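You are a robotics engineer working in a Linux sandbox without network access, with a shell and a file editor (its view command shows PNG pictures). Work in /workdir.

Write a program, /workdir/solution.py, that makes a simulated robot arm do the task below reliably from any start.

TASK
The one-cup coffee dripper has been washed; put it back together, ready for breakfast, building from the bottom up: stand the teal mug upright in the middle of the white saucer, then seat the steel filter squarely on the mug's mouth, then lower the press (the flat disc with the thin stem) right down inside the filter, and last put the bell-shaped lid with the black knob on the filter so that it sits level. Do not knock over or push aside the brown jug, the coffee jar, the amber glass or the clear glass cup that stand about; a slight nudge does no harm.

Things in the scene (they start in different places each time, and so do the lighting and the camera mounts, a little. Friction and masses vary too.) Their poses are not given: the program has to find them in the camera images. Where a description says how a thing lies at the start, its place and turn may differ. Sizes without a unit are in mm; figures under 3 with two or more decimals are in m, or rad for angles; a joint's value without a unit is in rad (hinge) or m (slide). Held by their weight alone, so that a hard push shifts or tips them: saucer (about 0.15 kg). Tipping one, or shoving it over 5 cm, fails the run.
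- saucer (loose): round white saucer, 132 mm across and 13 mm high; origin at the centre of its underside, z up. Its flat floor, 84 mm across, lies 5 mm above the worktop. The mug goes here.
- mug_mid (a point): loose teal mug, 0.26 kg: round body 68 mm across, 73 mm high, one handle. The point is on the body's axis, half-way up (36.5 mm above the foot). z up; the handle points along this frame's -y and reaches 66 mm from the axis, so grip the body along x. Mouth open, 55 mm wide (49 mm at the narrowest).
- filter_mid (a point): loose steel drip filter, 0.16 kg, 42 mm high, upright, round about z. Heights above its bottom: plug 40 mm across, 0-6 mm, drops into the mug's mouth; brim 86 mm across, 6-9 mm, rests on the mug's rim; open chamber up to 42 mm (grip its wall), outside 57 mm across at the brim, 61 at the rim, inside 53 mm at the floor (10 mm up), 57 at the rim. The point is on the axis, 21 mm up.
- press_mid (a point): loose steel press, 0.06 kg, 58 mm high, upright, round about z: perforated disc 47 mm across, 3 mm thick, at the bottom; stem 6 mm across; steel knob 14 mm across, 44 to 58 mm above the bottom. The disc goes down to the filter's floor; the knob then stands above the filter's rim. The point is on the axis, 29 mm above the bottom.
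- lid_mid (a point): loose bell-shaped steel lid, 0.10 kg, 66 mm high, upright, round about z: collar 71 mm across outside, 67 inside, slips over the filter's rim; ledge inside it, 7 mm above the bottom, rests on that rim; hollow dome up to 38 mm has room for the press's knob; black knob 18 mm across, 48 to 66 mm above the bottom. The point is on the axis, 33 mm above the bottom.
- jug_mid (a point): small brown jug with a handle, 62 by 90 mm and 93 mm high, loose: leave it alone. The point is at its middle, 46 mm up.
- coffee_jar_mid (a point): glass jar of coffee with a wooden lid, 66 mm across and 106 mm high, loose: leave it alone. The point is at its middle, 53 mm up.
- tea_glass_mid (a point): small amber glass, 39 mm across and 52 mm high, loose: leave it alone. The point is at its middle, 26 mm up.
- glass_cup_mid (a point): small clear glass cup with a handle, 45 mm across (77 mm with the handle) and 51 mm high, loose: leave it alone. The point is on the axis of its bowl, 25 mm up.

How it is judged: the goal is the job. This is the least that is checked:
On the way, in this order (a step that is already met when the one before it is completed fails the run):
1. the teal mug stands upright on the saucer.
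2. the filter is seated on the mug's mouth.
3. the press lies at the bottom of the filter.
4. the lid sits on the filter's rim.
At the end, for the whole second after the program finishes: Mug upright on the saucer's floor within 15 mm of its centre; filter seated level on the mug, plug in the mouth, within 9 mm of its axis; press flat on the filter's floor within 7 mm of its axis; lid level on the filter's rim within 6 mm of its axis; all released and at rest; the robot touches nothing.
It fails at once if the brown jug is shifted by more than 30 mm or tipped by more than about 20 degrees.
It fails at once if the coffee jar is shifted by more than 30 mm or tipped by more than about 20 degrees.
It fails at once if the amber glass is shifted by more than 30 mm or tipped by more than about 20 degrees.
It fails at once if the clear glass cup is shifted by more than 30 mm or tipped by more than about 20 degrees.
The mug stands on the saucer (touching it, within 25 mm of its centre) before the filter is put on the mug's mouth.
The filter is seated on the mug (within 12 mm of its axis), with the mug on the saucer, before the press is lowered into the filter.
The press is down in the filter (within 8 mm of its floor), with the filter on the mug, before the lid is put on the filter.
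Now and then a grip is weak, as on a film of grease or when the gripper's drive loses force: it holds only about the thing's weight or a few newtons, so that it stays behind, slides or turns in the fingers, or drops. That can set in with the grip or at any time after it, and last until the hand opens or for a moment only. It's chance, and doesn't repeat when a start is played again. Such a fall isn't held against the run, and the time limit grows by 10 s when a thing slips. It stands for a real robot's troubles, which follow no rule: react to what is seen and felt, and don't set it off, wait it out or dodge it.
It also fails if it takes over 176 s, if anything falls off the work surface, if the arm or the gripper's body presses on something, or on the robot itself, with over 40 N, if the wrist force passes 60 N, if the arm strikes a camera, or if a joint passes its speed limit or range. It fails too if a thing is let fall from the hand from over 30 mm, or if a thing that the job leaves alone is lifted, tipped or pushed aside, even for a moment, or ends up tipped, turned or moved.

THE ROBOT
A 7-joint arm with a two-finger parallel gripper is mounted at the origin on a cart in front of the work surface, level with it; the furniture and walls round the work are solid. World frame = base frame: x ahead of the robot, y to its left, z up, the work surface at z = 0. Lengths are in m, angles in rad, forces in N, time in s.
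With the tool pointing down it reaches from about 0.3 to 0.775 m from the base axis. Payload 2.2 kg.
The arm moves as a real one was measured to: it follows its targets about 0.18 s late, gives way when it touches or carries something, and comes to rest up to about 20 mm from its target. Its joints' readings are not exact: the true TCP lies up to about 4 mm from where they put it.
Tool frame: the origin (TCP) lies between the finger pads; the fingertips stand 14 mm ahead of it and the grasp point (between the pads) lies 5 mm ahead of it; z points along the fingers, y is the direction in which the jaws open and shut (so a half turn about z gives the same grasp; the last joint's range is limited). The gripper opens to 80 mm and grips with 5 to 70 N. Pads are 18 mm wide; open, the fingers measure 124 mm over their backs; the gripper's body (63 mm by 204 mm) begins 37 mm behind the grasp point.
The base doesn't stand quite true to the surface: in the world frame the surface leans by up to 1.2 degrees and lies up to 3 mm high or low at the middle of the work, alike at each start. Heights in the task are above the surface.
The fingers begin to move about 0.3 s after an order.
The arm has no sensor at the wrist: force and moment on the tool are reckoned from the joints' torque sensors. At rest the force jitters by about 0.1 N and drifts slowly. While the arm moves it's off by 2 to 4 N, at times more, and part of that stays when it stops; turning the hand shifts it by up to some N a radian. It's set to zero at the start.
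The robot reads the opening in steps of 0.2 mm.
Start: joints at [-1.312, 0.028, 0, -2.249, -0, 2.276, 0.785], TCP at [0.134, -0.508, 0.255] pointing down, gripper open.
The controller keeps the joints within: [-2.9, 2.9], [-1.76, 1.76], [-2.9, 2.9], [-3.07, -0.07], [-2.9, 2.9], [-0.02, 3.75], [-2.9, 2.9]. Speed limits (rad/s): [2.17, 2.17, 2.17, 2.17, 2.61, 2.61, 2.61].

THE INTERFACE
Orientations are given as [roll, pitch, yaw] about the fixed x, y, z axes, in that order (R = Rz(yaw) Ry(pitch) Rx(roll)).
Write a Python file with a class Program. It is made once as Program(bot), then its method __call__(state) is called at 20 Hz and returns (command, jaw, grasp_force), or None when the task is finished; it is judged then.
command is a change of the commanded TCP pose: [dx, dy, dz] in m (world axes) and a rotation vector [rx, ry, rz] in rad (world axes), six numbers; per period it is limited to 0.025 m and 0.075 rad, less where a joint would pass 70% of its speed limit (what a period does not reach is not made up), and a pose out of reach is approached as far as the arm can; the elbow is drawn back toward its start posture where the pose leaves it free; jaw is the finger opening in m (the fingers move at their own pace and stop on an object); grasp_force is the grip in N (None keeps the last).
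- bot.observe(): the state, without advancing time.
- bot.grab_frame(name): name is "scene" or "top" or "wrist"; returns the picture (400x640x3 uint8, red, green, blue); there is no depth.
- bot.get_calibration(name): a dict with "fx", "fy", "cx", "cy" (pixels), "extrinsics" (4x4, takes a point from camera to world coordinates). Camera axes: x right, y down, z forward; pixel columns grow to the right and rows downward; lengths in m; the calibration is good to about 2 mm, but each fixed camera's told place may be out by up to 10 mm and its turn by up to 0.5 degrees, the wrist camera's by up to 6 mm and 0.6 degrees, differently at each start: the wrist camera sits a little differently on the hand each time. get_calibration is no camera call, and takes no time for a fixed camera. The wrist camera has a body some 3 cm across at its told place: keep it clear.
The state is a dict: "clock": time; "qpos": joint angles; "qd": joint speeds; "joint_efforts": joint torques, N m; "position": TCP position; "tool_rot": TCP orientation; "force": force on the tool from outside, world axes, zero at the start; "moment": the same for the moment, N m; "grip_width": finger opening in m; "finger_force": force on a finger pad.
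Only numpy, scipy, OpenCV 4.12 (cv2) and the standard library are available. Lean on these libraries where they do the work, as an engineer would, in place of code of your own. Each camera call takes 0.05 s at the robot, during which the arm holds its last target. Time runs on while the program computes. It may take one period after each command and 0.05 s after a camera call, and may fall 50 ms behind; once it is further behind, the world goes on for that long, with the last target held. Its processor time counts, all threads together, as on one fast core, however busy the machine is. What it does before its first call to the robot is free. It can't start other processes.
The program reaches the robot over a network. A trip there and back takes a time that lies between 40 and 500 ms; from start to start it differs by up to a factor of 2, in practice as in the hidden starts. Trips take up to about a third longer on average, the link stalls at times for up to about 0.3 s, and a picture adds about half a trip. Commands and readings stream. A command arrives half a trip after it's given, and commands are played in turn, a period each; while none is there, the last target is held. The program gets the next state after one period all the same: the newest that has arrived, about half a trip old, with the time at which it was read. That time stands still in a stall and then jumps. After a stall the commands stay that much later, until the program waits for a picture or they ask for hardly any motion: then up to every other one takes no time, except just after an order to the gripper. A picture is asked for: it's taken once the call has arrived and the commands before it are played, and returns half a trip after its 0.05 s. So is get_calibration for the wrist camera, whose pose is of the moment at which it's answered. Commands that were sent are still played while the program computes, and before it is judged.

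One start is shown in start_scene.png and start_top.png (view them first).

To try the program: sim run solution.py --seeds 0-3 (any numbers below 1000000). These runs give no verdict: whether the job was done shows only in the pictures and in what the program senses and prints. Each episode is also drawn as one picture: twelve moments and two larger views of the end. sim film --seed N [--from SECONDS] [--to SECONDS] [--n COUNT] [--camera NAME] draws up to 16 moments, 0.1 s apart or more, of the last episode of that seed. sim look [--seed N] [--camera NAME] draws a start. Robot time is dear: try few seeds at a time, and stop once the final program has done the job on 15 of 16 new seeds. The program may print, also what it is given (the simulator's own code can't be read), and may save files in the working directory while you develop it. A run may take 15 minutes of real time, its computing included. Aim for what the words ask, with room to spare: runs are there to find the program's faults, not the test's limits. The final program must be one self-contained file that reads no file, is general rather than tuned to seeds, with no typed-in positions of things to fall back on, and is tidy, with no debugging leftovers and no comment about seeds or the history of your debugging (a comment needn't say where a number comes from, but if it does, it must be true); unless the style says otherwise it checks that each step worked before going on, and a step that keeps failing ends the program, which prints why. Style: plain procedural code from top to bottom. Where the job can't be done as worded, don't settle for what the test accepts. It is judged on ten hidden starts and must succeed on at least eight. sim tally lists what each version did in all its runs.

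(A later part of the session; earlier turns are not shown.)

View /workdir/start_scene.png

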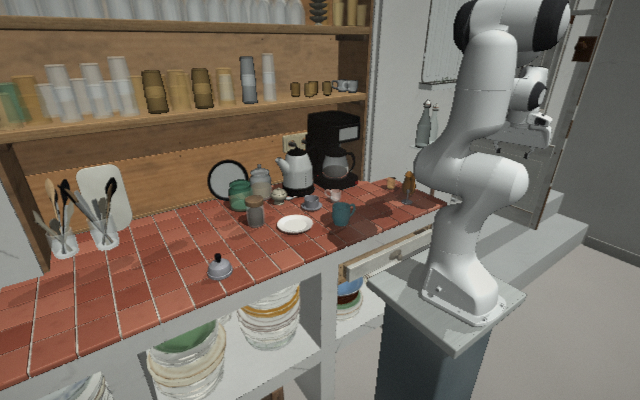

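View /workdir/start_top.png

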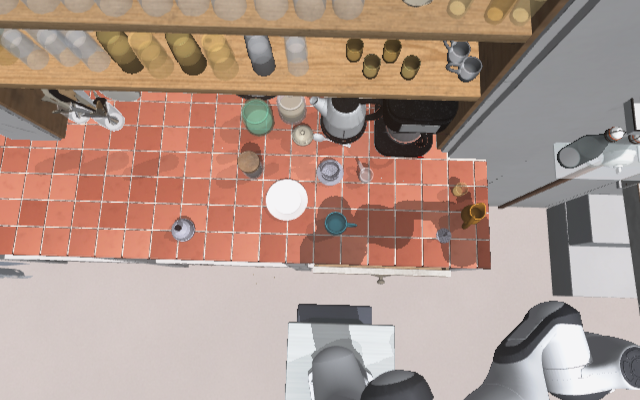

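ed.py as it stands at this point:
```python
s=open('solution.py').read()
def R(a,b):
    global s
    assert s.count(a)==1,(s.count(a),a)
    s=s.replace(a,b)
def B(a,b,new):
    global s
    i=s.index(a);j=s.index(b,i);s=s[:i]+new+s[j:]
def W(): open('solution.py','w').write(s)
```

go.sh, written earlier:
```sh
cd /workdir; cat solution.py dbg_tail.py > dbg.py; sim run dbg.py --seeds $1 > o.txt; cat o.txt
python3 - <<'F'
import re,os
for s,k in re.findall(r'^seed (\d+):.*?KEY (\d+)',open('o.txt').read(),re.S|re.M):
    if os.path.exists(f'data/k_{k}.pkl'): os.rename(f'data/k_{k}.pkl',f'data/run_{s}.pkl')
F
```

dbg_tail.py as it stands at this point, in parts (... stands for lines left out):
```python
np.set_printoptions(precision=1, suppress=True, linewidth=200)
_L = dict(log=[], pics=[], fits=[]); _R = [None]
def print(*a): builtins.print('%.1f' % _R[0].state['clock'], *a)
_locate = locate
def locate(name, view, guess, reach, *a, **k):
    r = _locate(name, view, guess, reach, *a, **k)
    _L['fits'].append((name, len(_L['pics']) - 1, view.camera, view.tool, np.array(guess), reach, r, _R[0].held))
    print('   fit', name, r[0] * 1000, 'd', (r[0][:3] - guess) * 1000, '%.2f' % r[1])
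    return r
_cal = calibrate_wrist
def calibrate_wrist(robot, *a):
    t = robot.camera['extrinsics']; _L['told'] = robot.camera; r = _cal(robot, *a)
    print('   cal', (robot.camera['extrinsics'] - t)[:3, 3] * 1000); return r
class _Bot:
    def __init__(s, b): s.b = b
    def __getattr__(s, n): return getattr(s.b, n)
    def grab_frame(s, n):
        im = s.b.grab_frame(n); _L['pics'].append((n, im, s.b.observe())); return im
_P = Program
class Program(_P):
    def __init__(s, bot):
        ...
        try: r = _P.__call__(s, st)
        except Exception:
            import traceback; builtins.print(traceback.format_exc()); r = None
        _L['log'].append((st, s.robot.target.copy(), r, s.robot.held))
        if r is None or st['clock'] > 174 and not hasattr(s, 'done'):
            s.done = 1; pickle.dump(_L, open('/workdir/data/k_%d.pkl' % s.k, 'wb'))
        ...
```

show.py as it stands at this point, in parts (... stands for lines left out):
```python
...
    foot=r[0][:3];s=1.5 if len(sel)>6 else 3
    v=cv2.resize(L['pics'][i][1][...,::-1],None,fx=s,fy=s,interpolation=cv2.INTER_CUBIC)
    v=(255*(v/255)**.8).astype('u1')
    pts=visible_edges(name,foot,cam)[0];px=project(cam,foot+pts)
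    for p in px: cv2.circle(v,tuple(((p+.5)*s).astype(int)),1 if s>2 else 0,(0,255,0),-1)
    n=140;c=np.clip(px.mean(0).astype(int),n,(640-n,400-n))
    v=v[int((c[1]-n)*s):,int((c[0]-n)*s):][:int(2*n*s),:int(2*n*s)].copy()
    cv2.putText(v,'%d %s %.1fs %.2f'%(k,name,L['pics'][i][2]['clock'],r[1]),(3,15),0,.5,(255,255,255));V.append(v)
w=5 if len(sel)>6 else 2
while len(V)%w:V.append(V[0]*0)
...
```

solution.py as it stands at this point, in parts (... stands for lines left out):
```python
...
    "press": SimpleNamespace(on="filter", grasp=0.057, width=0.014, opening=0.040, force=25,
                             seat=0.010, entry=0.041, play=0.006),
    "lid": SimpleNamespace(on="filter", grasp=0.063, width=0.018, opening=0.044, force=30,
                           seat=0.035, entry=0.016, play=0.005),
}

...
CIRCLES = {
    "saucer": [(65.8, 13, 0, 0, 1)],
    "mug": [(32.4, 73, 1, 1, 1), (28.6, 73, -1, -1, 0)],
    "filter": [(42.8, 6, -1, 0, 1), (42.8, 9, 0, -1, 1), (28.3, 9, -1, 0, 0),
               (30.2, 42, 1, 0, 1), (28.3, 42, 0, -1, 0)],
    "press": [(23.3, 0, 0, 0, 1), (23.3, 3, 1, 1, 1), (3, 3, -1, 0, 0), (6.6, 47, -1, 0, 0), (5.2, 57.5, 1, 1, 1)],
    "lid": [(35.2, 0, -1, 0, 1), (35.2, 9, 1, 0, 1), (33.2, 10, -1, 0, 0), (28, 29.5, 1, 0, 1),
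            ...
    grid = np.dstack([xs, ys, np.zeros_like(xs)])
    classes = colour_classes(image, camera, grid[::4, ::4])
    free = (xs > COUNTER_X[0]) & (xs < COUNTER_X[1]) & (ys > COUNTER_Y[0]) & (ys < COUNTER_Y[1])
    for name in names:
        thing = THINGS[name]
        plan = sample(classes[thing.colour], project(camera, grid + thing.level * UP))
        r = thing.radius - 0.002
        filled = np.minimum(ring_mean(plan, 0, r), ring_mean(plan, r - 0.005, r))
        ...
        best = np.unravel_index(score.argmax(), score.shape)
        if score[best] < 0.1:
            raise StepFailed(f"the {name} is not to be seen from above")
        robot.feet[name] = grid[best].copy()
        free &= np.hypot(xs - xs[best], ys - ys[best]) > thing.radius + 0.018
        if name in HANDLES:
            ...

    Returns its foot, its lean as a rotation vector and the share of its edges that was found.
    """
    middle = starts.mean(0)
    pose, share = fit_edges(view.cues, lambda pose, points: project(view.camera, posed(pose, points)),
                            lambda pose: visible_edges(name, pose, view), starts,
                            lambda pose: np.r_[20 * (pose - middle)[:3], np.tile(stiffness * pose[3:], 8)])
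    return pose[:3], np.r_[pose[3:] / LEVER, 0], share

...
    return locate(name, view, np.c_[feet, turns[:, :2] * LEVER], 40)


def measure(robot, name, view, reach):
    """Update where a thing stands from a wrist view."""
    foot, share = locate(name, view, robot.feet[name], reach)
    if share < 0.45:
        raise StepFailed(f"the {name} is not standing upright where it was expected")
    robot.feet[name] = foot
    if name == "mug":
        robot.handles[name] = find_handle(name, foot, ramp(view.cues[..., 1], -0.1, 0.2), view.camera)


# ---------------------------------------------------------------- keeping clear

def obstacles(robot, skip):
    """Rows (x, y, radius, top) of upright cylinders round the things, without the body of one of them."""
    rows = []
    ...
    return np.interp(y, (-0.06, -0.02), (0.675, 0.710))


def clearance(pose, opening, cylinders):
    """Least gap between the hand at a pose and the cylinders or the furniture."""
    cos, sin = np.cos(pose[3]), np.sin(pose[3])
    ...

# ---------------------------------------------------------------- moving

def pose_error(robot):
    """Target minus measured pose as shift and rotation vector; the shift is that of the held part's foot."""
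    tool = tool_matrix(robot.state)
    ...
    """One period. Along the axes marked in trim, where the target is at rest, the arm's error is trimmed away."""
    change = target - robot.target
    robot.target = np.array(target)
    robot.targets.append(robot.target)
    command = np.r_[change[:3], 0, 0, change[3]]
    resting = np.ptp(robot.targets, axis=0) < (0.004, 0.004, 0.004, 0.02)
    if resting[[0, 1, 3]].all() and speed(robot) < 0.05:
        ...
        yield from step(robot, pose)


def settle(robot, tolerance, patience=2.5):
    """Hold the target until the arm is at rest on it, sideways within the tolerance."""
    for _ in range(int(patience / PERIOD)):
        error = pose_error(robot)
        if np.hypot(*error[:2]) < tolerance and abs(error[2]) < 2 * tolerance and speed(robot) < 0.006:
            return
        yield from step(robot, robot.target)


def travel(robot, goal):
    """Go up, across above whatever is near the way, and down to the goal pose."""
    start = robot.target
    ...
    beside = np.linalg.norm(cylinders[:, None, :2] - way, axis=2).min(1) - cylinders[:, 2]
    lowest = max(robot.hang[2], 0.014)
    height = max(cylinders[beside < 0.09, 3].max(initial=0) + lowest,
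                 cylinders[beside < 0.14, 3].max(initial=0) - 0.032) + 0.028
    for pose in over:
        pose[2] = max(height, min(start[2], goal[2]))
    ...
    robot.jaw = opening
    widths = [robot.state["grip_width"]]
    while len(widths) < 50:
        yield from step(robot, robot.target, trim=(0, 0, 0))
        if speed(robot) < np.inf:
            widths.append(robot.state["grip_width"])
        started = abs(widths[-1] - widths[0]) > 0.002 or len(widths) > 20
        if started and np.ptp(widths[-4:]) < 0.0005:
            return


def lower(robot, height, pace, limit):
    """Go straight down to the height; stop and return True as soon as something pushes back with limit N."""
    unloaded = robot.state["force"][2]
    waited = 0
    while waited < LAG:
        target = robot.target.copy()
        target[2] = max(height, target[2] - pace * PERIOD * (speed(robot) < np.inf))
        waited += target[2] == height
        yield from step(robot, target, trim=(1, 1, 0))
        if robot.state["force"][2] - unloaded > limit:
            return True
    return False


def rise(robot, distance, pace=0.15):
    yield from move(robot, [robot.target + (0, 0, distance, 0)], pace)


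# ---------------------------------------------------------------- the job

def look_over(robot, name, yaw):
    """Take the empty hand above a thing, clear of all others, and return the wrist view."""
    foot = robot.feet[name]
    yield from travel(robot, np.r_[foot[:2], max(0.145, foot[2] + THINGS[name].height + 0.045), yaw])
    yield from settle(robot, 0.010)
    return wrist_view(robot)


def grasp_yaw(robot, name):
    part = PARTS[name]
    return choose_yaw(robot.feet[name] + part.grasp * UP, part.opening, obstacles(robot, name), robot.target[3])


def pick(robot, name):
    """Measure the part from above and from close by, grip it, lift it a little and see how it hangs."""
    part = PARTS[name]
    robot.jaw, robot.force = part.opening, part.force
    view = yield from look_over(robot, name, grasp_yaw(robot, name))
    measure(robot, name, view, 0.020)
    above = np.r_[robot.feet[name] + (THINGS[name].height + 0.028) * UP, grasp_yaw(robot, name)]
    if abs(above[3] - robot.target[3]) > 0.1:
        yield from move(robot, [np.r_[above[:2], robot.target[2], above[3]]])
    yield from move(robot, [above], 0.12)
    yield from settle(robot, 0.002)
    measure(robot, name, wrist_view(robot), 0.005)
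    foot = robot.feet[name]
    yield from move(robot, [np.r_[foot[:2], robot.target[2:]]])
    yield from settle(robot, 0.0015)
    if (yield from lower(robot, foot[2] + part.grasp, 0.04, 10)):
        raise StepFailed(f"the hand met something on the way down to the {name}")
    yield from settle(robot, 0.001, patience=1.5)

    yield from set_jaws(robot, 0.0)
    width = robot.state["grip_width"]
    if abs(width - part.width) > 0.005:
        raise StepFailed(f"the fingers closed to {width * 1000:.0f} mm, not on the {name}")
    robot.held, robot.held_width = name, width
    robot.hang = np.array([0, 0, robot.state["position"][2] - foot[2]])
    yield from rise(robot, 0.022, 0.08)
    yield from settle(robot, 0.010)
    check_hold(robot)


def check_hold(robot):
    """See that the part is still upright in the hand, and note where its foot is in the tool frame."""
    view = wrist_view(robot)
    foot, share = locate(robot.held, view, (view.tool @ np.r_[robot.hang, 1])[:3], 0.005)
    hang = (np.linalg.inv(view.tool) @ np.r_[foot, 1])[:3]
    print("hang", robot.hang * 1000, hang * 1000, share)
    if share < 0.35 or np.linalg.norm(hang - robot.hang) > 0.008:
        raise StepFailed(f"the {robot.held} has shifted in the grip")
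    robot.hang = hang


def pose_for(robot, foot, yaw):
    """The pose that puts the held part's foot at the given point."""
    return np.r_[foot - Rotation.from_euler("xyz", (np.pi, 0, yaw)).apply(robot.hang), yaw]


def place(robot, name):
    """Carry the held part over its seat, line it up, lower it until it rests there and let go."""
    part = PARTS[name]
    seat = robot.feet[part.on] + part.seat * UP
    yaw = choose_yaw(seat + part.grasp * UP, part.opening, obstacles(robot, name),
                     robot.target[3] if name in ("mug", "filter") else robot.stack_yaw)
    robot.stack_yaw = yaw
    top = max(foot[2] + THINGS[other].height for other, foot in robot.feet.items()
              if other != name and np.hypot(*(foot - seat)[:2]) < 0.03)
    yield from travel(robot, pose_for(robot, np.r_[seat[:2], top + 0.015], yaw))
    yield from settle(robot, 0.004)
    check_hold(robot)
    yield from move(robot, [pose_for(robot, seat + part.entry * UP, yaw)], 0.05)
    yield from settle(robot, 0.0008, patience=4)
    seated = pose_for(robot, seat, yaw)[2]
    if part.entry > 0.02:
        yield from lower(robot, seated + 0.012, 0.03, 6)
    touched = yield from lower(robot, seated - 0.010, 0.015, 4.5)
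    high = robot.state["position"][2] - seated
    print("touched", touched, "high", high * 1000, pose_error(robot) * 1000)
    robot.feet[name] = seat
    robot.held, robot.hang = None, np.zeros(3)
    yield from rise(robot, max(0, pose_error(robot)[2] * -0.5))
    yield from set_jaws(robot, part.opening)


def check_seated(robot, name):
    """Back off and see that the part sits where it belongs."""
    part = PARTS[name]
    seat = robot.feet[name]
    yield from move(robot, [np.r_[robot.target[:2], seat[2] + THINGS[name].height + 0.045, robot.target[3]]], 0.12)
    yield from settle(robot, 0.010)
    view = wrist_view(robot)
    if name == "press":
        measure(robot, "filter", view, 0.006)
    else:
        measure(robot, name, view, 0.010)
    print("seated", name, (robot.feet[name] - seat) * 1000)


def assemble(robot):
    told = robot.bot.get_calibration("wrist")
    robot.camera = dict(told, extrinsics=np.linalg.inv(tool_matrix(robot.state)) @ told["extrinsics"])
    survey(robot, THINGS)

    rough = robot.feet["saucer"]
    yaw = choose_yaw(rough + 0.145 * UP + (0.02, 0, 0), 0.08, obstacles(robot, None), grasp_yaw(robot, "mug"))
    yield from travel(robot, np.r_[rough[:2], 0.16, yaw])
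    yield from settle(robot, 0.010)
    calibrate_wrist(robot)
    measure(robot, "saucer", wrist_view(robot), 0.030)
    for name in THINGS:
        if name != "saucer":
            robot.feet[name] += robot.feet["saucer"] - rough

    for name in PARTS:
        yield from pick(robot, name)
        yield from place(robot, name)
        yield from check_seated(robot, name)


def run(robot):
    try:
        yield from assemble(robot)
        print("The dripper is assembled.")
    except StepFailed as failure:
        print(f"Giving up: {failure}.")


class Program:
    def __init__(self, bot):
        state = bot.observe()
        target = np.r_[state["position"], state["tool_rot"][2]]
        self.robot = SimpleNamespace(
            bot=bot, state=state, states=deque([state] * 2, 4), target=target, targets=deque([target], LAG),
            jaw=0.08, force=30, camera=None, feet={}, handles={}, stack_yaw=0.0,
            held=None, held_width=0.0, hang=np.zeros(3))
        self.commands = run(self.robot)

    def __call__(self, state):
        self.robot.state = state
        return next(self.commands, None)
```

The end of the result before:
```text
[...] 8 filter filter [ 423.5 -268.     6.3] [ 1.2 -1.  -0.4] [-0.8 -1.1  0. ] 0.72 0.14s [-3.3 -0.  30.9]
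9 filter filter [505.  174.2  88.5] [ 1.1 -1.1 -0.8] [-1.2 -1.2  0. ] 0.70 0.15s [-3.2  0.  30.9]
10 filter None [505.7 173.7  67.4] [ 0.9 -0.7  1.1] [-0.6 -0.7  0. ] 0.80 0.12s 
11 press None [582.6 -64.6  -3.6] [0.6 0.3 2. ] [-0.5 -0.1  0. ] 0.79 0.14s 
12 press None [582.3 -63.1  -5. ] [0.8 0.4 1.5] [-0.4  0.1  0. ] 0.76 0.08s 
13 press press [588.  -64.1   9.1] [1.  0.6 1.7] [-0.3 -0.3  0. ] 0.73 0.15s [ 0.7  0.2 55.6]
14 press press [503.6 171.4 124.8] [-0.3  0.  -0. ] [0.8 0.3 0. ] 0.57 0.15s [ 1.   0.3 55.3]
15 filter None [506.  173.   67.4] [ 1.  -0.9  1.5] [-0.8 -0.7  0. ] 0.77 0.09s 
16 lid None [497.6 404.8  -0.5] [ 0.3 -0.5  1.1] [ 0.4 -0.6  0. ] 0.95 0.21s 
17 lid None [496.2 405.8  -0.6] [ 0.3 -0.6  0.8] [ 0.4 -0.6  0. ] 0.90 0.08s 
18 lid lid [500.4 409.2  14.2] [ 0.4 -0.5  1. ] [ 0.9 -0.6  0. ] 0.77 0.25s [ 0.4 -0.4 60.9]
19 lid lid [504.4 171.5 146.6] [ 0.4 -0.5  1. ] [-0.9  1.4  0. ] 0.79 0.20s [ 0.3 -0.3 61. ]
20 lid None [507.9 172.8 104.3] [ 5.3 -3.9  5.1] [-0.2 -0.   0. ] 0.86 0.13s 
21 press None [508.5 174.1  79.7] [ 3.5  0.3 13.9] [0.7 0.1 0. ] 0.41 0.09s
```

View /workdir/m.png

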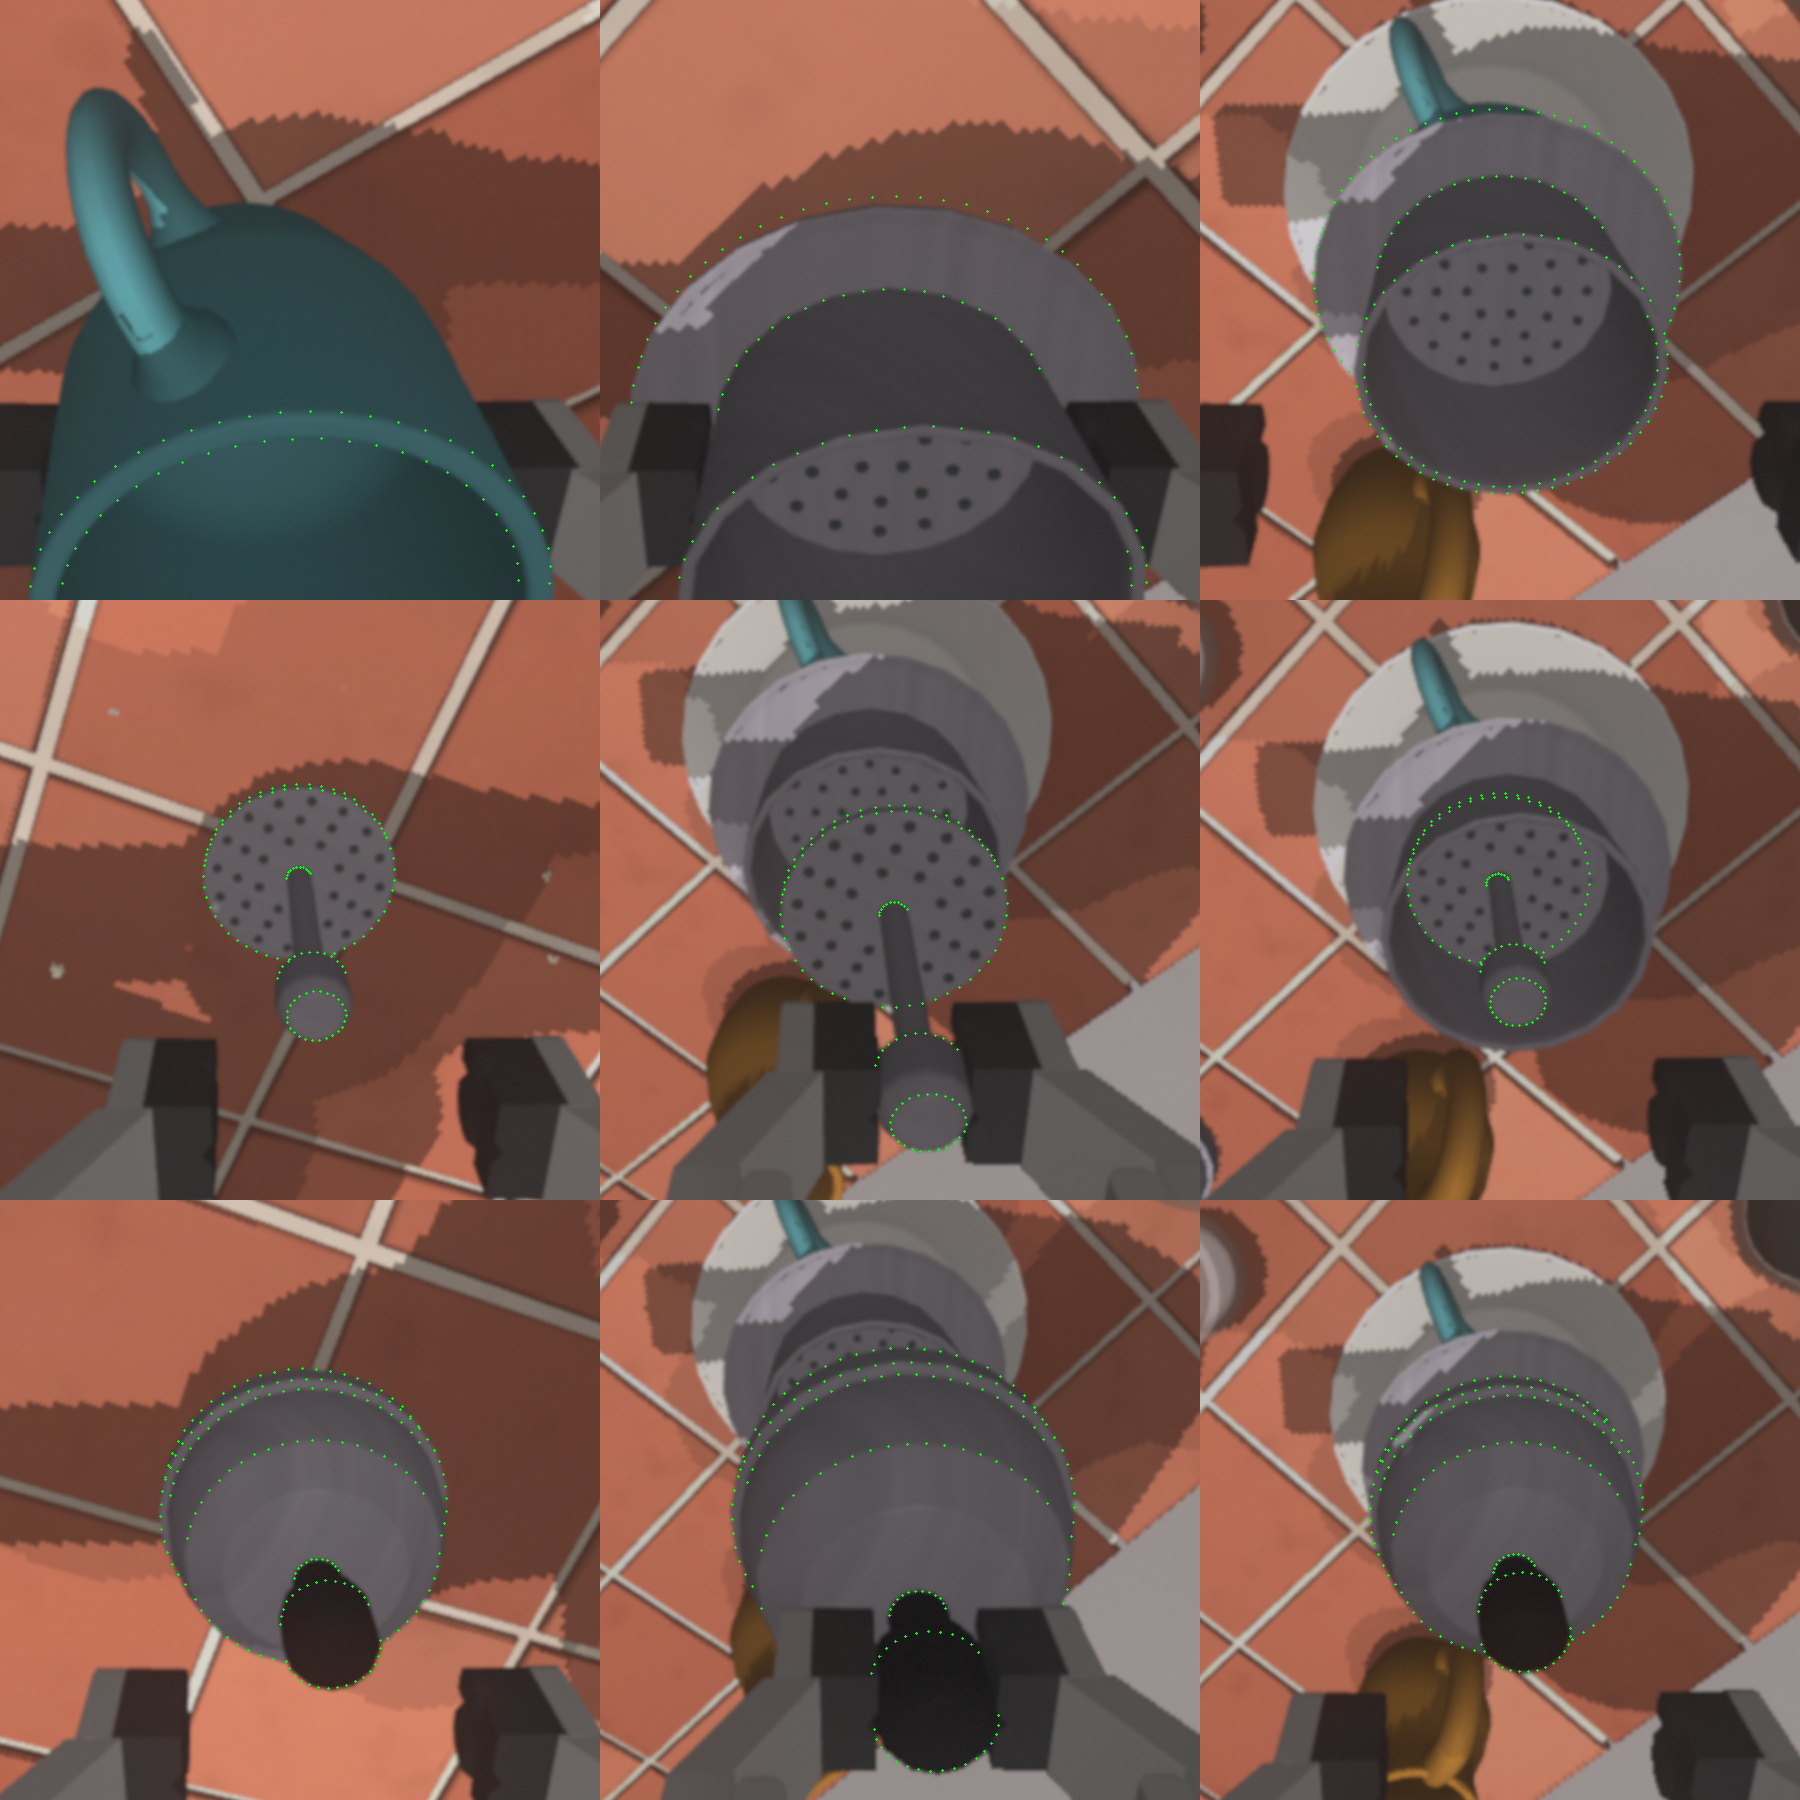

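```bash
cd /workdir; python3 - <<'E'
from ed import *
R('''[(42.8, 6, -1, 0, 1), (42.8, 9, 0, -1, 1), (28.3, 9, -1, 0, 0),
               (30.2''','''[(42.8, 8.7, -1, -1, 1), (28.3, 9, -1, 0, 0), (30.2''')
R('seat=0.035,','seat=0.036,')
R('''    middle = starts.mean(0)
''','''    middle = starts.mean(0)
    if name == "mug":  # its rim alone says little about its lean
        stiffness *= 5
''')
R('''    for name in names:
        thing = THINGS[name]
''','''    for name in set(robot.feet) - set(names):
        free &= np.linalg.norm(grid[..., :2] - (robot.feet[name] - robot.top_error)[:2], axis=2) > THINGS[name].radius
    for name in names:
        thing = THINGS[name]
''')
R('robot.feet[name] = grid[best].copy()','robot.feet[name] = grid[best] + robot.top_error')
B('def measure','# ---------------------------------------------------------------- keeping','''def measure(robot, name, view, reach):
    """Update where a thing stands from a wrist view and return its lean in degrees."""
    foot, lean, share = locate_standing(name, view, robot.feet[name], reach)
    in_filter = name == "press" and foot[2] > 0.04  # there the disc's edge is hidden
    if share < (0.28 if in_filter else 0.45):
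        raise StepFailed(f"the {name} is not standing upright where it was expected")
    robot.feet[name] = foot
    if name == "mug":
        robot.handles[name] = find_handle(name, foot, ramp(view.cues[..., 1], -0.1, 0.2), view.camera)
    return np.degrees(np.linalg.norm(lean))


''')
B('def clearance','def pose_error','''def hand_gaps(pose, opening, cylinders):
    """Gaps between each box of the hand at a pose and each cylinder, and to the furniture."""
    cos, sin = np.cos(pose[3]), np.sin(pose[3])
    axes = np.array([[cos, sin], [sin, -cos]])
    local = (cylinders[:, :2] - pose[:2]) @ axes
    gaps = []
    for x0, x1, y0, y1, underside in hand_boxes(opening):
        beside = np.linalg.norm(local - np.clip(local, (x0, y0), (x1, y1)), axis=1) - cylinders[:, 2]
        gaps.extend(np.maximum(beside, pose[2] + underside - cylinders[:, 3]))
        corners = pose[:2] + np.array([(x0, y0), (x0, y1), (x1, y0), (x1, y1)]) @ axes
        gaps.append((furniture_front(corners[:, 1]) - corners[:, 0]).min())
    return np.array(gaps)


def choose_yaw(position, opening, cylinders, preferred):
    """The yaw within the last joint's range that leaves the hand room, as near the preferred one as may be."""
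    yaws = np.arctan2(position[1], position[0]) + np.arange(-1.95, 3.52, 0.05)
    gaps = np.array([hand_gaps(np.r_[position, yaw], opening, cylinders) for yaw in yaws])
    crowding = (np.maximum(1 - gaps / 0.025, 0) ** 3).sum(1)
    return yaws[(crowding + 0.04 * np.abs(yaws - preferred)).argmin()]


# ---------------------------------------------------------------- moving

''')
B('def step(','def move','''def step(robot, target, trim=(0, 0, 0)):
    """One period. Along the axes marked in trim the arm's error is worked off, and then its tilt too."""
    change = target - robot.target
    robot.target = np.array(target)
    robot.targets.append(robot.target)
    command = np.r_[change[:3], 0, 0, change[3]]
    arrived = np.ptp(robot.targets, axis=0) < (0.004, 0.004, 0.004, 0.02)
    if any(trim) and arrived[[0, 1, 3]].all() and speed(robot) < 0.06:
        limit = np.repeat((0.004, 0.015), 3)
        gain = np.r_[1.8 * arrived[:3] * trim, np.full(3, 1.4)]
        command += PERIOD * gain * np.clip(pose_error(robot), -limit, limit)
    yield command, robot.jaw, robot.force
    robot.states.append(robot.state)
    if robot.held and robot.state["grip_width"] < robot.held_width - 0.004:
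        raise StepFailed(f"the {robot.held} slipped out of the grip")


''')
B('def settle','def travel','''def at_rest(robot):
    return np.ptp(robot.targets, axis=0).max() < 0.002 and speed(robot) < 0.006


def rest(robot):
    """Wait until the arm has stopped."""
    for _ in range(40):
        if at_rest(robot):
            return
        yield from step(robot, robot.target)


def settle(robot, tolerance, patience):
    """Trim until the arm rests on its target, sideways within the tolerance."""
    for _ in range(int(patience / PERIOD)):
        error = pose_error(robot)
        off_height = abs(error[2]) > 0.002
        if np.hypot(*error[:2]) < tolerance and not off_height and at_rest(robot):
            return
        yield from step(robot, robot.target, trim=(1, 1, off_height))


''')
R("- 0.032) + 0.028","- 0.032) + 0.032")
R("robot.target, trim=(0, 0, 0))\n        if speed","robot.target)\n        if speed")
B('def lower','class Program','''def lower(robot, height, pace, limit):
    """Go straight down to the height; stop and return True as soon as something pushes back with limit N.

    The joints do not stick while they move, so this is when a sideways error is best trimmed away:
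    the larger it is, the slower the descent.
    """
    unloaded = robot.state["force"][2]
    waited = 0
    while waited < LAG:
        aside = np.hypot(*pose_error(robot)[:2])
        rate = 0 if speed(robot) == np.inf else min(pace, np.interp(aside, (0.0015, 0.004), (pace, 0.012)))
        target = robot.target.copy()
        target[2] = max(height, target[2] - rate * PERIOD)
        waited += target[2] == height
        yield from step(robot, target, trim=(1, 1, 0))
        if robot.state["force"][2] - unloaded > limit:
            return True
    return False


def rise(robot, height, pace):
    """Go straight up. Joint friction makes the hand swing outwards as it starts, so it is drawn in as much."""
    target = robot.target.copy()
    target[:2] *= 1 - 0.004 / np.hypot(*target[:2])
    start = np.r_[target[:2], min(height, target[2] + 0.008), target[3]]
    yield from move(robot, [start, np.r_[target[:2], height, target[3]]], pace)


# ---------------------------------------------------------------- the job

def look_over(robot, foot, height, yaw):
    """Take the empty hand above a thing of that height, clear of all others, and return the wrist view."""
    yield from travel(robot, np.r_[foot[:2], max(0.145, foot[2] + height + 0.045), yaw])
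    yield from rest(robot)
    return wrist_view(robot)


def grasp_yaw(robot, name):
    part = PARTS[name]
    return choose_yaw(robot.feet[name] + part.grasp * UP, part.opening, obstacles(robot, name), robot.target[3])


def seat_of(robot, name):
    return robot.feet[PARTS[name].on] + PARTS[name].seat * UP


def pose_for(robot, foot, yaw):
    """The pose that puts the held part's foot at the given point."""
    return np.r_[foot - Rotation.from_euler("xyz", (np.pi, 0, yaw)).apply(robot.hang), yaw]


def check_hold(robot):
    """See that the part still hangs upright in the hand, and note where its foot is in the tool frame."""
    yield from rest(robot)
    view = wrist_view(robot)
    foot, lean, share = locate_held(robot.held, view, robot.hang[2])
    hang = (np.linalg.inv(view.tool) @ np.r_[foot, 1])[:3]
    if share < 0.35 or np.degrees(np.linalg.norm(lean)) > 8 or hang[2] > PARTS[robot.held].grasp + 0.008:
        raise StepFailed(f"the {robot.held} has shifted in the grip")
    robot.hang = hang


def pick(robot, name):
    """Measure the part from above and from close by, grip it, lift it a little and see how it hangs."""
    part, height = PARTS[name], THINGS[name].height
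    robot.jaw, robot.force = part.opening, part.force
    view = yield from look_over(robot, robot.feet[name], height, grasp_yaw(robot, name))
    measure(robot, name, view, 0.020)
    yield from travel(robot, np.r_[robot.feet[name] + (height + 0.036) * UP, grasp_yaw(robot, name)])
    yield from rest(robot)
    measure(robot, name, wrist_view(robot), 0.005)
    foot = robot.feet[name]
    if foot[2] < 0.02:
        robot.home = foot, robot.target[3]

    yield from move(robot, [np.r_[foot[:2], robot.target[2:]]])
    blocked = yield from lower(robot, foot[2] + height + 0.019, 0.03, 8)
    yield from settle(robot, 0.0025, patience=3)
    if blocked or (yield from lower(robot, foot[2] + part.grasp, 0.035, 8)):
        raise StepFailed(f"the hand met something on the way down to the {name}")
    yield from settle(robot, 0.0015, patience=1.5)

    yield from set_jaws(robot, 0.0)
    width = robot.state["grip_width"]
    if abs(width - part.width) > 0.005:
        raise StepFailed(f"the fingers closed to {width * 1000:.0f} mm, not on the {name}")
    robot.held, robot.held_width = name, width
    robot.hang = np.array([0, 0, robot.state["position"][2] - foot[2]])
    yield from rise(robot, robot.target[2] + 0.025, 0.08)
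    yield from check_hold(robot)


def let_go(robot, name):
    """Take the pressure off, open the jaws and back away to where the part is in full view."""
    pressed = max(0, -pose_error(robot)[2])
    robot.feet[name] = (tool_matrix(robot.state) @ np.r_[robot.hang, 1])[:3]
    robot.held, robot.hang = None, np.zeros(3)
    robot.jaw = PARTS[name].opening
    yield from move(robot, [robot.target + (0, 0, pressed / 2, 0)])
    yield from set_jaws(robot, PARTS[name].opening)
    yield from rise(robot, robot.target[2] + THINGS[name].height - PARTS[name].grasp + 0.050, 0.12)


def place(robot, name):
    """Carry the held part over its seat, line it up, lower it until it rests there and let go."""
    part, seat = PARTS[name], seat_of(robot, name)
    # Measuring the filter and coming back to it with the same yaw cancels the camera's errors.
    preferred = robot.stack_yaw if part.on == "filter" else robot.target[3]
    yaw = robot.stack_yaw = choose_yaw(seat + part.grasp * UP, part.opening, obstacles(robot, name), preferred)
    hover = part.entry + 0.020 + (THINGS["press"].height - 0.037 if name == "lid" else 0)
    yield from travel(robot, pose_for(robot, seat + hover * UP, yaw))
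    yield from check_hold(robot)

    seated = pose_for(robot, seat, yaw)
    yield from move(robot, [np.r_[seated[:2], robot.target[2:]]])
    if not (yield from lower(robot, seated[2] + part.entry, 0.025, 6)):
        yield from settle(robot, 0.0012, patience=3)
        if not (part.entry > 0.02 and (yield from lower(robot, seated[2] + 0.012, 0.025, 5))):
            yield from lower(robot, seated[2] - 0.006, 0.014, 4)
    short = robot.state["position"][2] - seated[2]
    if short > 0.005:
        raise StepFailed(f"the {name} stopped {short * 1000:.0f} mm above its seat")
    yield from let_go(robot, name)


def check_seated(robot, name, view):
    """See that the part sits where it belongs."""
    if name == "press":
        measure(robot, "filter", view, 0.006)
    seat = robot.feet[name] = seat_of(robot, name)
    lean = measure(robot, name, view, 0.010)
    off = robot.feet[name] - seat
    if np.hypot(*off[:2]) > PARTS[name].play or abs(off[2]) > (0.007 if name == "press" else 0.0045) or lean > 3.5:
        raise StepFailed(f"the {name} sits {np.hypot(*off[:2]) * 1000:.0f} mm aside, "
                         f"{off[2] * 1000:.0f} mm high and {lean:.0f} degrees askew")


def put_back(robot, name):
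    """Set the held part down where it came from."""
    foot, yaw = robot.home
    goal = pose_for(robot, foot, yaw)
    if np.hypot(*(goal - robot.target)[:2]) > 0.015:
        yield from travel(robot, goal + (0, 0, 0.035, 0))
        yield from settle(robot, 0.003, patience=1)
    yield from lower(robot, goal[2] - 0.006, 0.025, 4.5)
    yield from let_go(robot, name)


def free_hand(robot, name):
    """After a failure, put back what is still held, or else open the hand and raise it."""
    if robot.held:
        try:
            yield from step(robot, robot.target)
            yield from put_back(robot, name)
            return
        except StepFailed as failure:
            print(f"While putting it back, {failure}.")
        robot.feet[name] = np.r_[robot.state["position"][:2], robot.home[0][2]]
        robot.held, robot.hang = None, np.zeros(3)
    yield from set_jaws(robot, PARTS[name].opening)
    yield from rise(robot, max(0.145, robot.target[2] + 0.03), 0.12)


def stands_at(robot, name, view, guess):
    """Whether the wrist view shows the part near the guess; if so, that is where it now is."""
    foot, _, share = locate_standing(name, view, guess, 0.025)
    if share > 0.5:
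        robot.feet[name] = foot
    return share > 0.5


def find_again(robot, name):
    """Look for the part after a failure, and return whether it has ended up properly seated."""
    seat = seat_of(robot, name)
    if np.hypot(*(robot.feet[name] - seat)[:2]) < 0.06:
        view = yield from look_over(robot, seat, THINGS[name].height + 0.01, robot.stack_yaw)
        try:
            check_seated(robot, name, view)
            return True
        except StepFailed:
            if any(stands_at(robot, name, view, seat + lift * UP) for lift in (0.004, PARTS[name].entry - 0.005)):
                return False
    else:
        yield from rest(robot)
        if stands_at(robot, name, wrist_view(robot), robot.feet[name]):
            return False

    side = 1 if robot.target[1] > 0 else -1
    yield from travel(robot, np.r_[0.22, 0.36 * side, 0.24, np.clip(robot.target[3], side - 1.5, side + 3.0)])
    yield from rest(robot)
    survey(robot, [name])
    return False


def measure_saucer(robot):
    """Calibrate the wrist camera over the saucer, then measure that and correct the top camera by it."""
    rough = robot.feet["saucer"]
    yaw = choose_yaw(rough + (0.02, 0, 0.16), 0.08, obstacles(robot, None), grasp_yaw(robot, "mug"))
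    robot.stack_yaw = yaw
    yield from travel(robot, np.r_[rough[:2], 0.16, yaw])
    yield from rest(robot)
    calibrate_wrist(robot)
    measure(robot, "saucer", wrist_view(robot), 0.030)
    robot.top_error = robot.feet["saucer"] - rough
    for name in THINGS:
        if name != "saucer":
            robot.feet[name] = robot.feet[name] + robot.top_error


def add_part(robot, name):
    """Put one part on the stack, trying again when that fails."""
    for attempt in range(1, ATTEMPTS + 1):
        try:
            yield from pick(robot, name)
            yield from place(robot, name)
            yield from rest(robot)
            check_seated(robot, name, wrist_view(robot))
            return
        except StepFailed as failure:
            print(f"Attempt {attempt} with the {name}: {failure}.")
        yield from free_hand(robot, name)
        if (yield from find_again(robot, name)):
            return
    raise StepFailed(f"the {name} could not be put in place in {ATTEMPTS} attempts")


def assemble(robot):
    told = robot.bot.get_calibration("wrist")
    robot.camera = dict(told, extrinsics=np.linalg.inv(tool_matrix(robot.state)) @ told["extrinsics"])
    try:
        survey(robot, THINGS)
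        yield from measure_saucer(robot)
        for name in PARTS:
            yield from add_part(robot, name)
            print(f"The {name} is in place.")
    except StepFailed as failure:
        print(f"Giving up: {failure}.")


''')
R("run(self.robot)","assemble(self.robot)")
R("stack_yaw=0.0,\n            held","stack_yaw=0.0,\n            top_error=np.zeros(3), home=None, held")
R('''        started = abs(widths[-1] - widths[0]) > 0.002 or len(widths) > 20
''','''        started = abs(widths[-1] - widths[0]) > 0.002 or abs(widths[-1] - opening) < 0.002 or len(widths) > 20
''')
W()
s=open('dbg_tail.py').read()
i=s.index('_locate = ');j=s.index('_cal = ')
s=s[:i]+'''_locate = locate
def locate(name, view, starts, *a, **k):
    r = _locate(name, view, starts, *a, **k)
    _L['fits'].append((name, len(_L['pics']) - 1, view.camera, view.tool, starts.mean(0)[:3], view.opening, r, _R[0].held))
    print('   fit', name, r[0] * 1000, *(('hang', (np.linalg.inv(view.tool) @ np.r_[r[0], 1])[:3] * 1000) if _R[0].held else ('d', (r[0] - starts.mean(0)[:3]) * 1000)), 'lean', np.degrees(r[1][:2]), '%.2f' % r[2])
    return r
_lg = let_go
def let_go(robot, name):
    print('   letgo', name, (tool_matrix(robot.state) @ np.r_[robot.hang, 1])[:3] * 1000 - seat_of(robot, name) * 1000, 'err', pose_error(robot)[:3] * 1000)
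    return _lg(robot, name)
_cy = choose_yaw
def choose_yaw(p, o, c, pr):
    y = _cy(p, o, c, pr); g = hand_gaps(np.r_[p, y], o, c).min()
    if g < .012: print('   yaw %.2f gap %.1f' % (y, g * 1000))
    return y
'''+s[j:]
s=s.replace("        _L['log'].append","        if s.robot.held and st['finger_force'] < .8 * s.robot.force and st['clock'] > getattr(s, 'w', 0): s.w = st['clock'] + 3; print('   WEAK', st['finger_force'], st['grip_width'])\n        _L['log'].append")
open('dbg_tail.py','w').write(s)
s=open('show.py').read()
s=s.replace("pts=visible_edges(name,foot,cam)[0];px=project(cam,foot+pts)","pose=np.r_[foot,r[1][:2]*LEVER];pts=visible_edges(name,pose,SimpleNamespace(camera=cam,tool=tool,opening=reach))[0];px=project(cam,posed(pose,pts))").replace("['clock'],r[1])","['clock'],r[2])")
open('show.py','w').write(s)
E
bash go.sh 0-3
```

```text
seed 0: ran (41.34 s, 1.72 s of it while the program computed)
  peaks (forces smoothed over 0.04 s; joint_speed as a share of its limit): {'wrist_N': 1.96, 'joint_speed': 0.42}
  printed:
    KEY 1098852359
    0.0    yaw 3.45 gap 10.7
    6.6    cal [ 3.2 -2.2  6.2]
    6.9    fit saucer [545.5 184.4  -3.4] d [-2.5 -3.6 -3.4] lean [-0.1 -1.6] 0.91
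    6.9    yaw 3.44 gap 10.7
    9.3    fit mug [626.4 302.3   1.7] d [-5.1  1.9  5.1] lean [-0.  -0.1] 0.29
    9.3 Attempt 1 with the mug: the mug is not standing upright where it was expected.
    10.8    fit mug [626.7 301.5   2.6] d [-4.8  1.2  6. ] lean [-0. -0.] 0.36
    13.7    yaw 3.44 gap 10.7
    17.5    fit mug [625.5 302.    2.3] d [-6.1  1.7  5.7] lean [ 0. -0.] 0.26
    17.5 Attempt 2 with the mug: the mug is not standing upright where it was expected.
    19.0    fit mug [626.7 301.6   2.7] d [-4.9  1.3  6.1] lean [-0. -0.] 0.34
    21.9    yaw 3.44 gap 10.7
    26.1    fit mug [625.2 301.9   2.8] d [-6.4  1.5  6.2] lean [-0.  -0.1] 0.27
    26.1 Attempt 3 with the mug: the mug is not standing upright where it was expected.
    27.8    fit mug [626.7 301.7   2.4] d [-4.9  1.3  5.8] lean [-0. -0.] 0.34
    30.9    yaw 3.44 gap 10.7
    35.2    fit mug [626.2 302.5   1.8] d [-5.3  2.1  5.2] lean [-0. -0.] 0.27
    35.2 Attempt 4 with the mug: the mug is not standing upright where it was expected.
    36.7    fit mug [626.9 301.8   2.4] d [-4.7  1.4  5.8] lean [-0. -0.] 0.34
    39.6 Giving up: the mug could not be put in place in 4 attempts.
seed 1: ran (108.6 s, 1.48 s of it while the program computed)
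  peaks (forces smoothed over 0.04 s; joint_speed as a share of its limit): {'wrist_N': 4.53, 'joint_speed': 0.38}
  printed:
    KEY 2946117564
    5.1    cal [2.2 3.7 5.4]
    5.4    fit saucer [ 557.5 -125.    -4.9] d [  9.5 -19.   -4.9] lean [-0.6  0.2] 0.93
    9.4    fit mug [429.9 494.4  -2.9] d [0.5 5.4 2. ] lean [ 0.1 -0. ] 0.70
    11.0    fit mug [431.2 496.4  -2.4] d [1.3 2.  0.5] lean [ 2.  -1.2] 0.71
    17.1    fit mug [427.6 496.6   5.5] hang [-7.9  5.4 60.1] lean [-0.9 -0.9] 0.47
    21.9    fit mug [ 561.9 -108.8   25.6] hang [ 0.1  2.5 60.1] lean [ 1.5 -3.6] 0.54
    29.4    letgo mug [-6.3  1.2  3. ] err [ 6.3 -1.2 -9. ]
    32.2    fit mug [ 547.6 -126.6    3.4] d [-9.8 -1.6  3.3] lean [-1.7 -0.8] 0.43
    32.2 Attempt 1 with the mug: the mug is not standing upright where it was expected.
    34.1    fit mug [ 547.3 -126.6    5. ] d [-10.1  -1.6   4.9] lean [-1.1 -0.5] 0.42
    34.1    fit mug [ 544.4 -125.    -0.5] d [-13.1   0.   -4.6] lean [0.1 0. ] 0.61
    35.8    fit mug [ 544.4 -125.3   -0.5] d [ 0.  -0.3  0. ] lean [0.  0.1] 0.75
    37.2    fit mug [ 543.6 -123.6   -1.1] d [-0.8  1.8 -0.7] lean [0.7 0.7] 0.75
    45.3    fit mug [ 552.2 -126.8    9.1] hang [ 1.6  1.9 58.4] lean [-0.6 -3.1] 0.72
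    47.4    fit mug [ 560.3 -123.3   26.2] hang [ 2.9  1.9 59.3] lean [ 1.2 -3.4] 0.63
    53.7    letgo mug [-5.   0.7  2.1] err [ 5.  -0.7 -8.1]
    56.4    fit mug [ 546.4 -126.7   -1.1] d [-11.1  -1.7  -1.2] lean [0.2 0.5] 0.62
    56.4 Attempt 2 with the mug: the mug sits 11 mm aside, -1 mm high and 1 degrees askew.
    58.4    fit mug [ 546.  -127.4   -0.9] d [-11.4  -2.4  -1.1] lean [0.3 0.6] 0.66
    58.4    fit mug [ 546.8 -127.7   -0.6] d [-10.6  -2.6  -4.8] lean [0.  0.1] 0.55
    59.6    fit mug [ 546.9 -127.6   -0.4] d [0.1 0.1 0.2] lean [0.  0.1] 0.62
    61.0    fit mug [ 546.8 -125.2   -0.3] d [-0.2  2.4  0.1] lean [1.1 0.4] 0.65
    69.5    fit mug [ 556.4 -127.7    7.5] hang [ 2.6  1.7 60.7] lean [ 0.7 -4.3] 0.57
    70.7    fit mug [ 563.5 -127.3   24.8] hang [ 2.9  1.5 60.5] lean [ 0.9 -4.3] 0.60
    78.2    letgo mug [-4.5  1.2  1.9] err [ 4.5 -1.2 -7.9]
    80.9    fit mug [ 547.2 -130.4   -1.4] d [-10.2  -5.4  -1.5] lean [0.7 1.2] 0.55
    80.9 Attempt 3 with the mug: the mug sits 12 mm aside, -2 mm high and 1 degrees askew.
    82.9    fit mug [ 548.2 -131.1   -0.5] d [-9.2 -6.1 -0.6] lean [0.7 0.6] 0.67
    82.9    fit mug [ 549.  -131.6   -0.3] d [-8.5 -6.5 -4.4] lean [0.1 0. ] 0.57
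    84.2    fit mug [ 548.8 -131.8   -0.6] d [-0.1 -0.2 -0.3] lean [0. 0.] 0.61
    85.5    fit mug [ 548.9 -129.5   -0.4] d [0.1 2.2 0.2] lean [0.9 0.3] 0.57
    93.7    fit mug [ 558.2 -132.4    8. ] hang [ 1.7  2.  60.2] lean [ 0.4 -4. ] 0.56
    95.0    fit mug [ 563.7 -126.9   24.3] hang [ 2.5  1.2 60.1] lean [ 1.4 -4.3] 0.57
    102.4    letgo mug [-4.9  0.7  1.9] err [ 4.9 -0.7 -7.9]
    105.1    fit mug [ 547.3 -129.7   -0.1] d [-10.1  -4.7  -0.2] lean [1.  0.7] 0.59
    105.1 Attempt 4 with the mug: the mug sits 11 mm aside, -0 mm high and 1 degrees askew.
    107.1    fit mug [ 546.6 -131.5   -0.9] d [-10.8  -6.4  -1. ] lean [0.7 0.8] 0.58
    107.1    fit mug [ 548.  -131.7    0.1] d [-9.5 -6.7 -4. ] lean [0. 0.] 0.57
    107.1 Giving up: the mug could not be put in place in 4 attempts.
seed 2: ran (113.14 s, 1.57 s of it while the program computed)
  peaks (forces smoothed over 0.04 s; joint_speed as a share of its limit): {'wrist_N': 5.02, 'joint_speed': 0.45}
  printed:
    KEY 4250079576
    0.0    yaw -0.38 gap 10.8
    5.6    cal [ 4.5 -1.4  4. ]
    5.8    fit saucer [574.8 116.7  -3.1] d [-7.2 -5.3 -3.1] lean [-0.3 -0.7] 0.91
    5.8    yaw -0.34 gap 10.0
    9.5    fit mug [ 468.8 -387.1   -4.7] d [ 2.   0.2 -1.6] lean [-0.  -0.1] 0.51
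    9.5    yaw -0.39 gap 9.4
    11.2    fit mug [ 474.5 -386.9   -4.2] d [5.7 0.2 0.4] lean [-0.5 -4.1] 0.68
    17.2    fit mug [ 475.1 -390.6    1.3] hang [-4.   1.7 62.4] lean [-2.9 -3.5] 0.79
    21.8    fit mug [572.4 106.4  25.2] hang [-3.5  3.5 63.6] lean [-5.3 -0.6] 0.77
    29.2    letgo mug [-5.1 -0.6  3.1] err [ 5.1  0.6 -9.1]
    32.0    fit mug [575.5 120.5   3.1] d [0.8 3.8 1.2] lean [-0.6 -3.1] 0.97
    32.0 The mug is in place.
    34.7    fit filter [ 549.8 -138.9   -4.9] d [-0.9  0.3 -1.8] lean [-0.4  0.2] 0.87
    36.4    fit filter [ 550.2 -136.8   -5.1] d [ 0.4  2.1 -0.2] lean [-0.4 -0.1] 0.86
    44.7    fit filter [ 556.7 -137.4    8.5] hang [-1.7  0.2 32.6] lean [-0.7 -1.1] 0.93
    48.1    fit filter [576.2 117.1  96. ] hang [-1.7  0.3 33. ] lean [-0.5  0.5] 0.77
    55.1    letgo filter [-6.1 -0.8  1.4] err [ 6.1  0.8 -7.4]
    57.6    fit filter [571.1 119.5  67.1] d [-4.4 -1.  -3.1] lean [-0.7  0.5] 0.76
    57.6 The filter is in place.
    60.2    fit press [468.9 161.   -2.1] d [2.1 0.2 1. ] lean [-0.6 -0.2] 0.82
    63.5    fit press [468.2 162.5  -2.9] d [-0.7  1.6 -0.8] lean [-0.5 -0.8] 0.85
    71.0    fit press [472.8 166.1  13.2] hang [ 2.2 -0.1 57.2] lean [-0.2 -1. ] 0.68
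    71.0    yaw -1.24 gap 11.0
    75.8    fit press [574.2 119.  131.4] hang [ 2.   0.1 57.4] lean [-0.3  0.2] 0.53
    83.7    letgo press [1.3 0.3 1.3] err [-1.3 -0.3 -7.3]
    86.2    fit filter [570.8 118.7  67.1] d [-0.3 -0.8  0. ] lean [-0.7  0.6] 0.85
    86.2    fit press [574.3 117.4  82. ] d [ 3.5 -1.3  4.9] lean [ 0.4 -0.7] 0.46
    86.2 The press is in place.
    88.9    fit lid [477.8 345.4  -0.2] d [ 1.  -1.3  2.9] lean [ 0.5 -0.3] 0.90
    90.3    fit lid [477.1 346.7  -0.3] d [-0.7  1.3 -0.1] lean [ 0.6 -0.3] 0.86
    98.5    fit lid [482.1 351.3  15.9] hang [-0.9 -0.3 63. ] lean [ 0.9 -1. ] 0.75
    101.6    fit lid [569.2 121.9 155.3] hang [-1.2 -0.4 62.7] lean [0.8 0.2] 0.70
    109.1    letgo lid [ 0.3 -0.2  2.4] err [-0.3  0.2 -8.4]
    111.7    fit lid [571.7 117.  104.8] d [ 0.9 -1.7  1.6] lean [-0.3  0.1] 0.82
    111.7 The lid is in place.
seed 3: ran (35.2 s, 1.62 s of it while the program computed)
  peaks (forces smoothed over 0.04 s; joint_speed as a share of its limit): {'wrist_N': 1.79, 'joint_speed': 0.28}
  printed:
    KEY 268301908
    4.7    cal [-0.6 -0.7  6.6]
    5.1    fit saucer [ 477.8 -115.7   -5.6] d [-0.2  4.3 -5.6] lean [-0.2  0.5] 0.93
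    7.9    fit mug [422.9 161.1  -5.4] d [1.1 2.8 0.3] lean [0.  0.1] 0.29
    7.9 Attempt 1 with the mug: the mug is not standing upright where it was expected.
    9.4    fit mug [422.  160.2  -6.9] d [ 0.2  1.9 -1.3] lean [0. 0.] 0.34
    15.0    fit mug [421.3 160.9  -7.2] d [-0.4  2.6 -1.6] lean [0. 0.] 0.32
    15.0 Attempt 2 with the mug: the mug is not standing upright where it was expected.
    16.5    fit mug [421.5 159.7  -7.6] d [-0.2  1.4 -2. ] lean [0. 0.] 0.33
    22.2    fit mug [421.5 160.3  -7.4] d [-0.3  2.  -1.7] lean [0. 0.] 0.31
    22.2 Attempt 3 with the mug: the mug is not standing upright where it was expected.
    23.8    fit mug [421.6 159.7  -7.6] d [-0.2  1.4 -2. ] lean [0. 0.] 0.32
    29.4    fit mug [421.3 160.2  -7.7] d [-0.5  1.9 -2.1] lean [0. 0.] 0.32
    29.4 Attempt 4 with the mug: the mug is not standing upright where it was expected.
    31.0    fit mug [421.6 159.6  -7.6] d [-0.1  1.3 -2. ] lean [0. 0.] 0.33
    33.4 Giving up: the mug could not be put in place in 4 attempts.
seed 0 drawn, picture: /workdir/pics/film_32_0.png
seed 1 drawn, picture: /workdir/pics/film_32_1.png
seed 2 drawn, picture: /workdir/pics/film_32_2.png
seed 3 drawn, picture: /workdir/pics/film_32_3.png
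4 run
```

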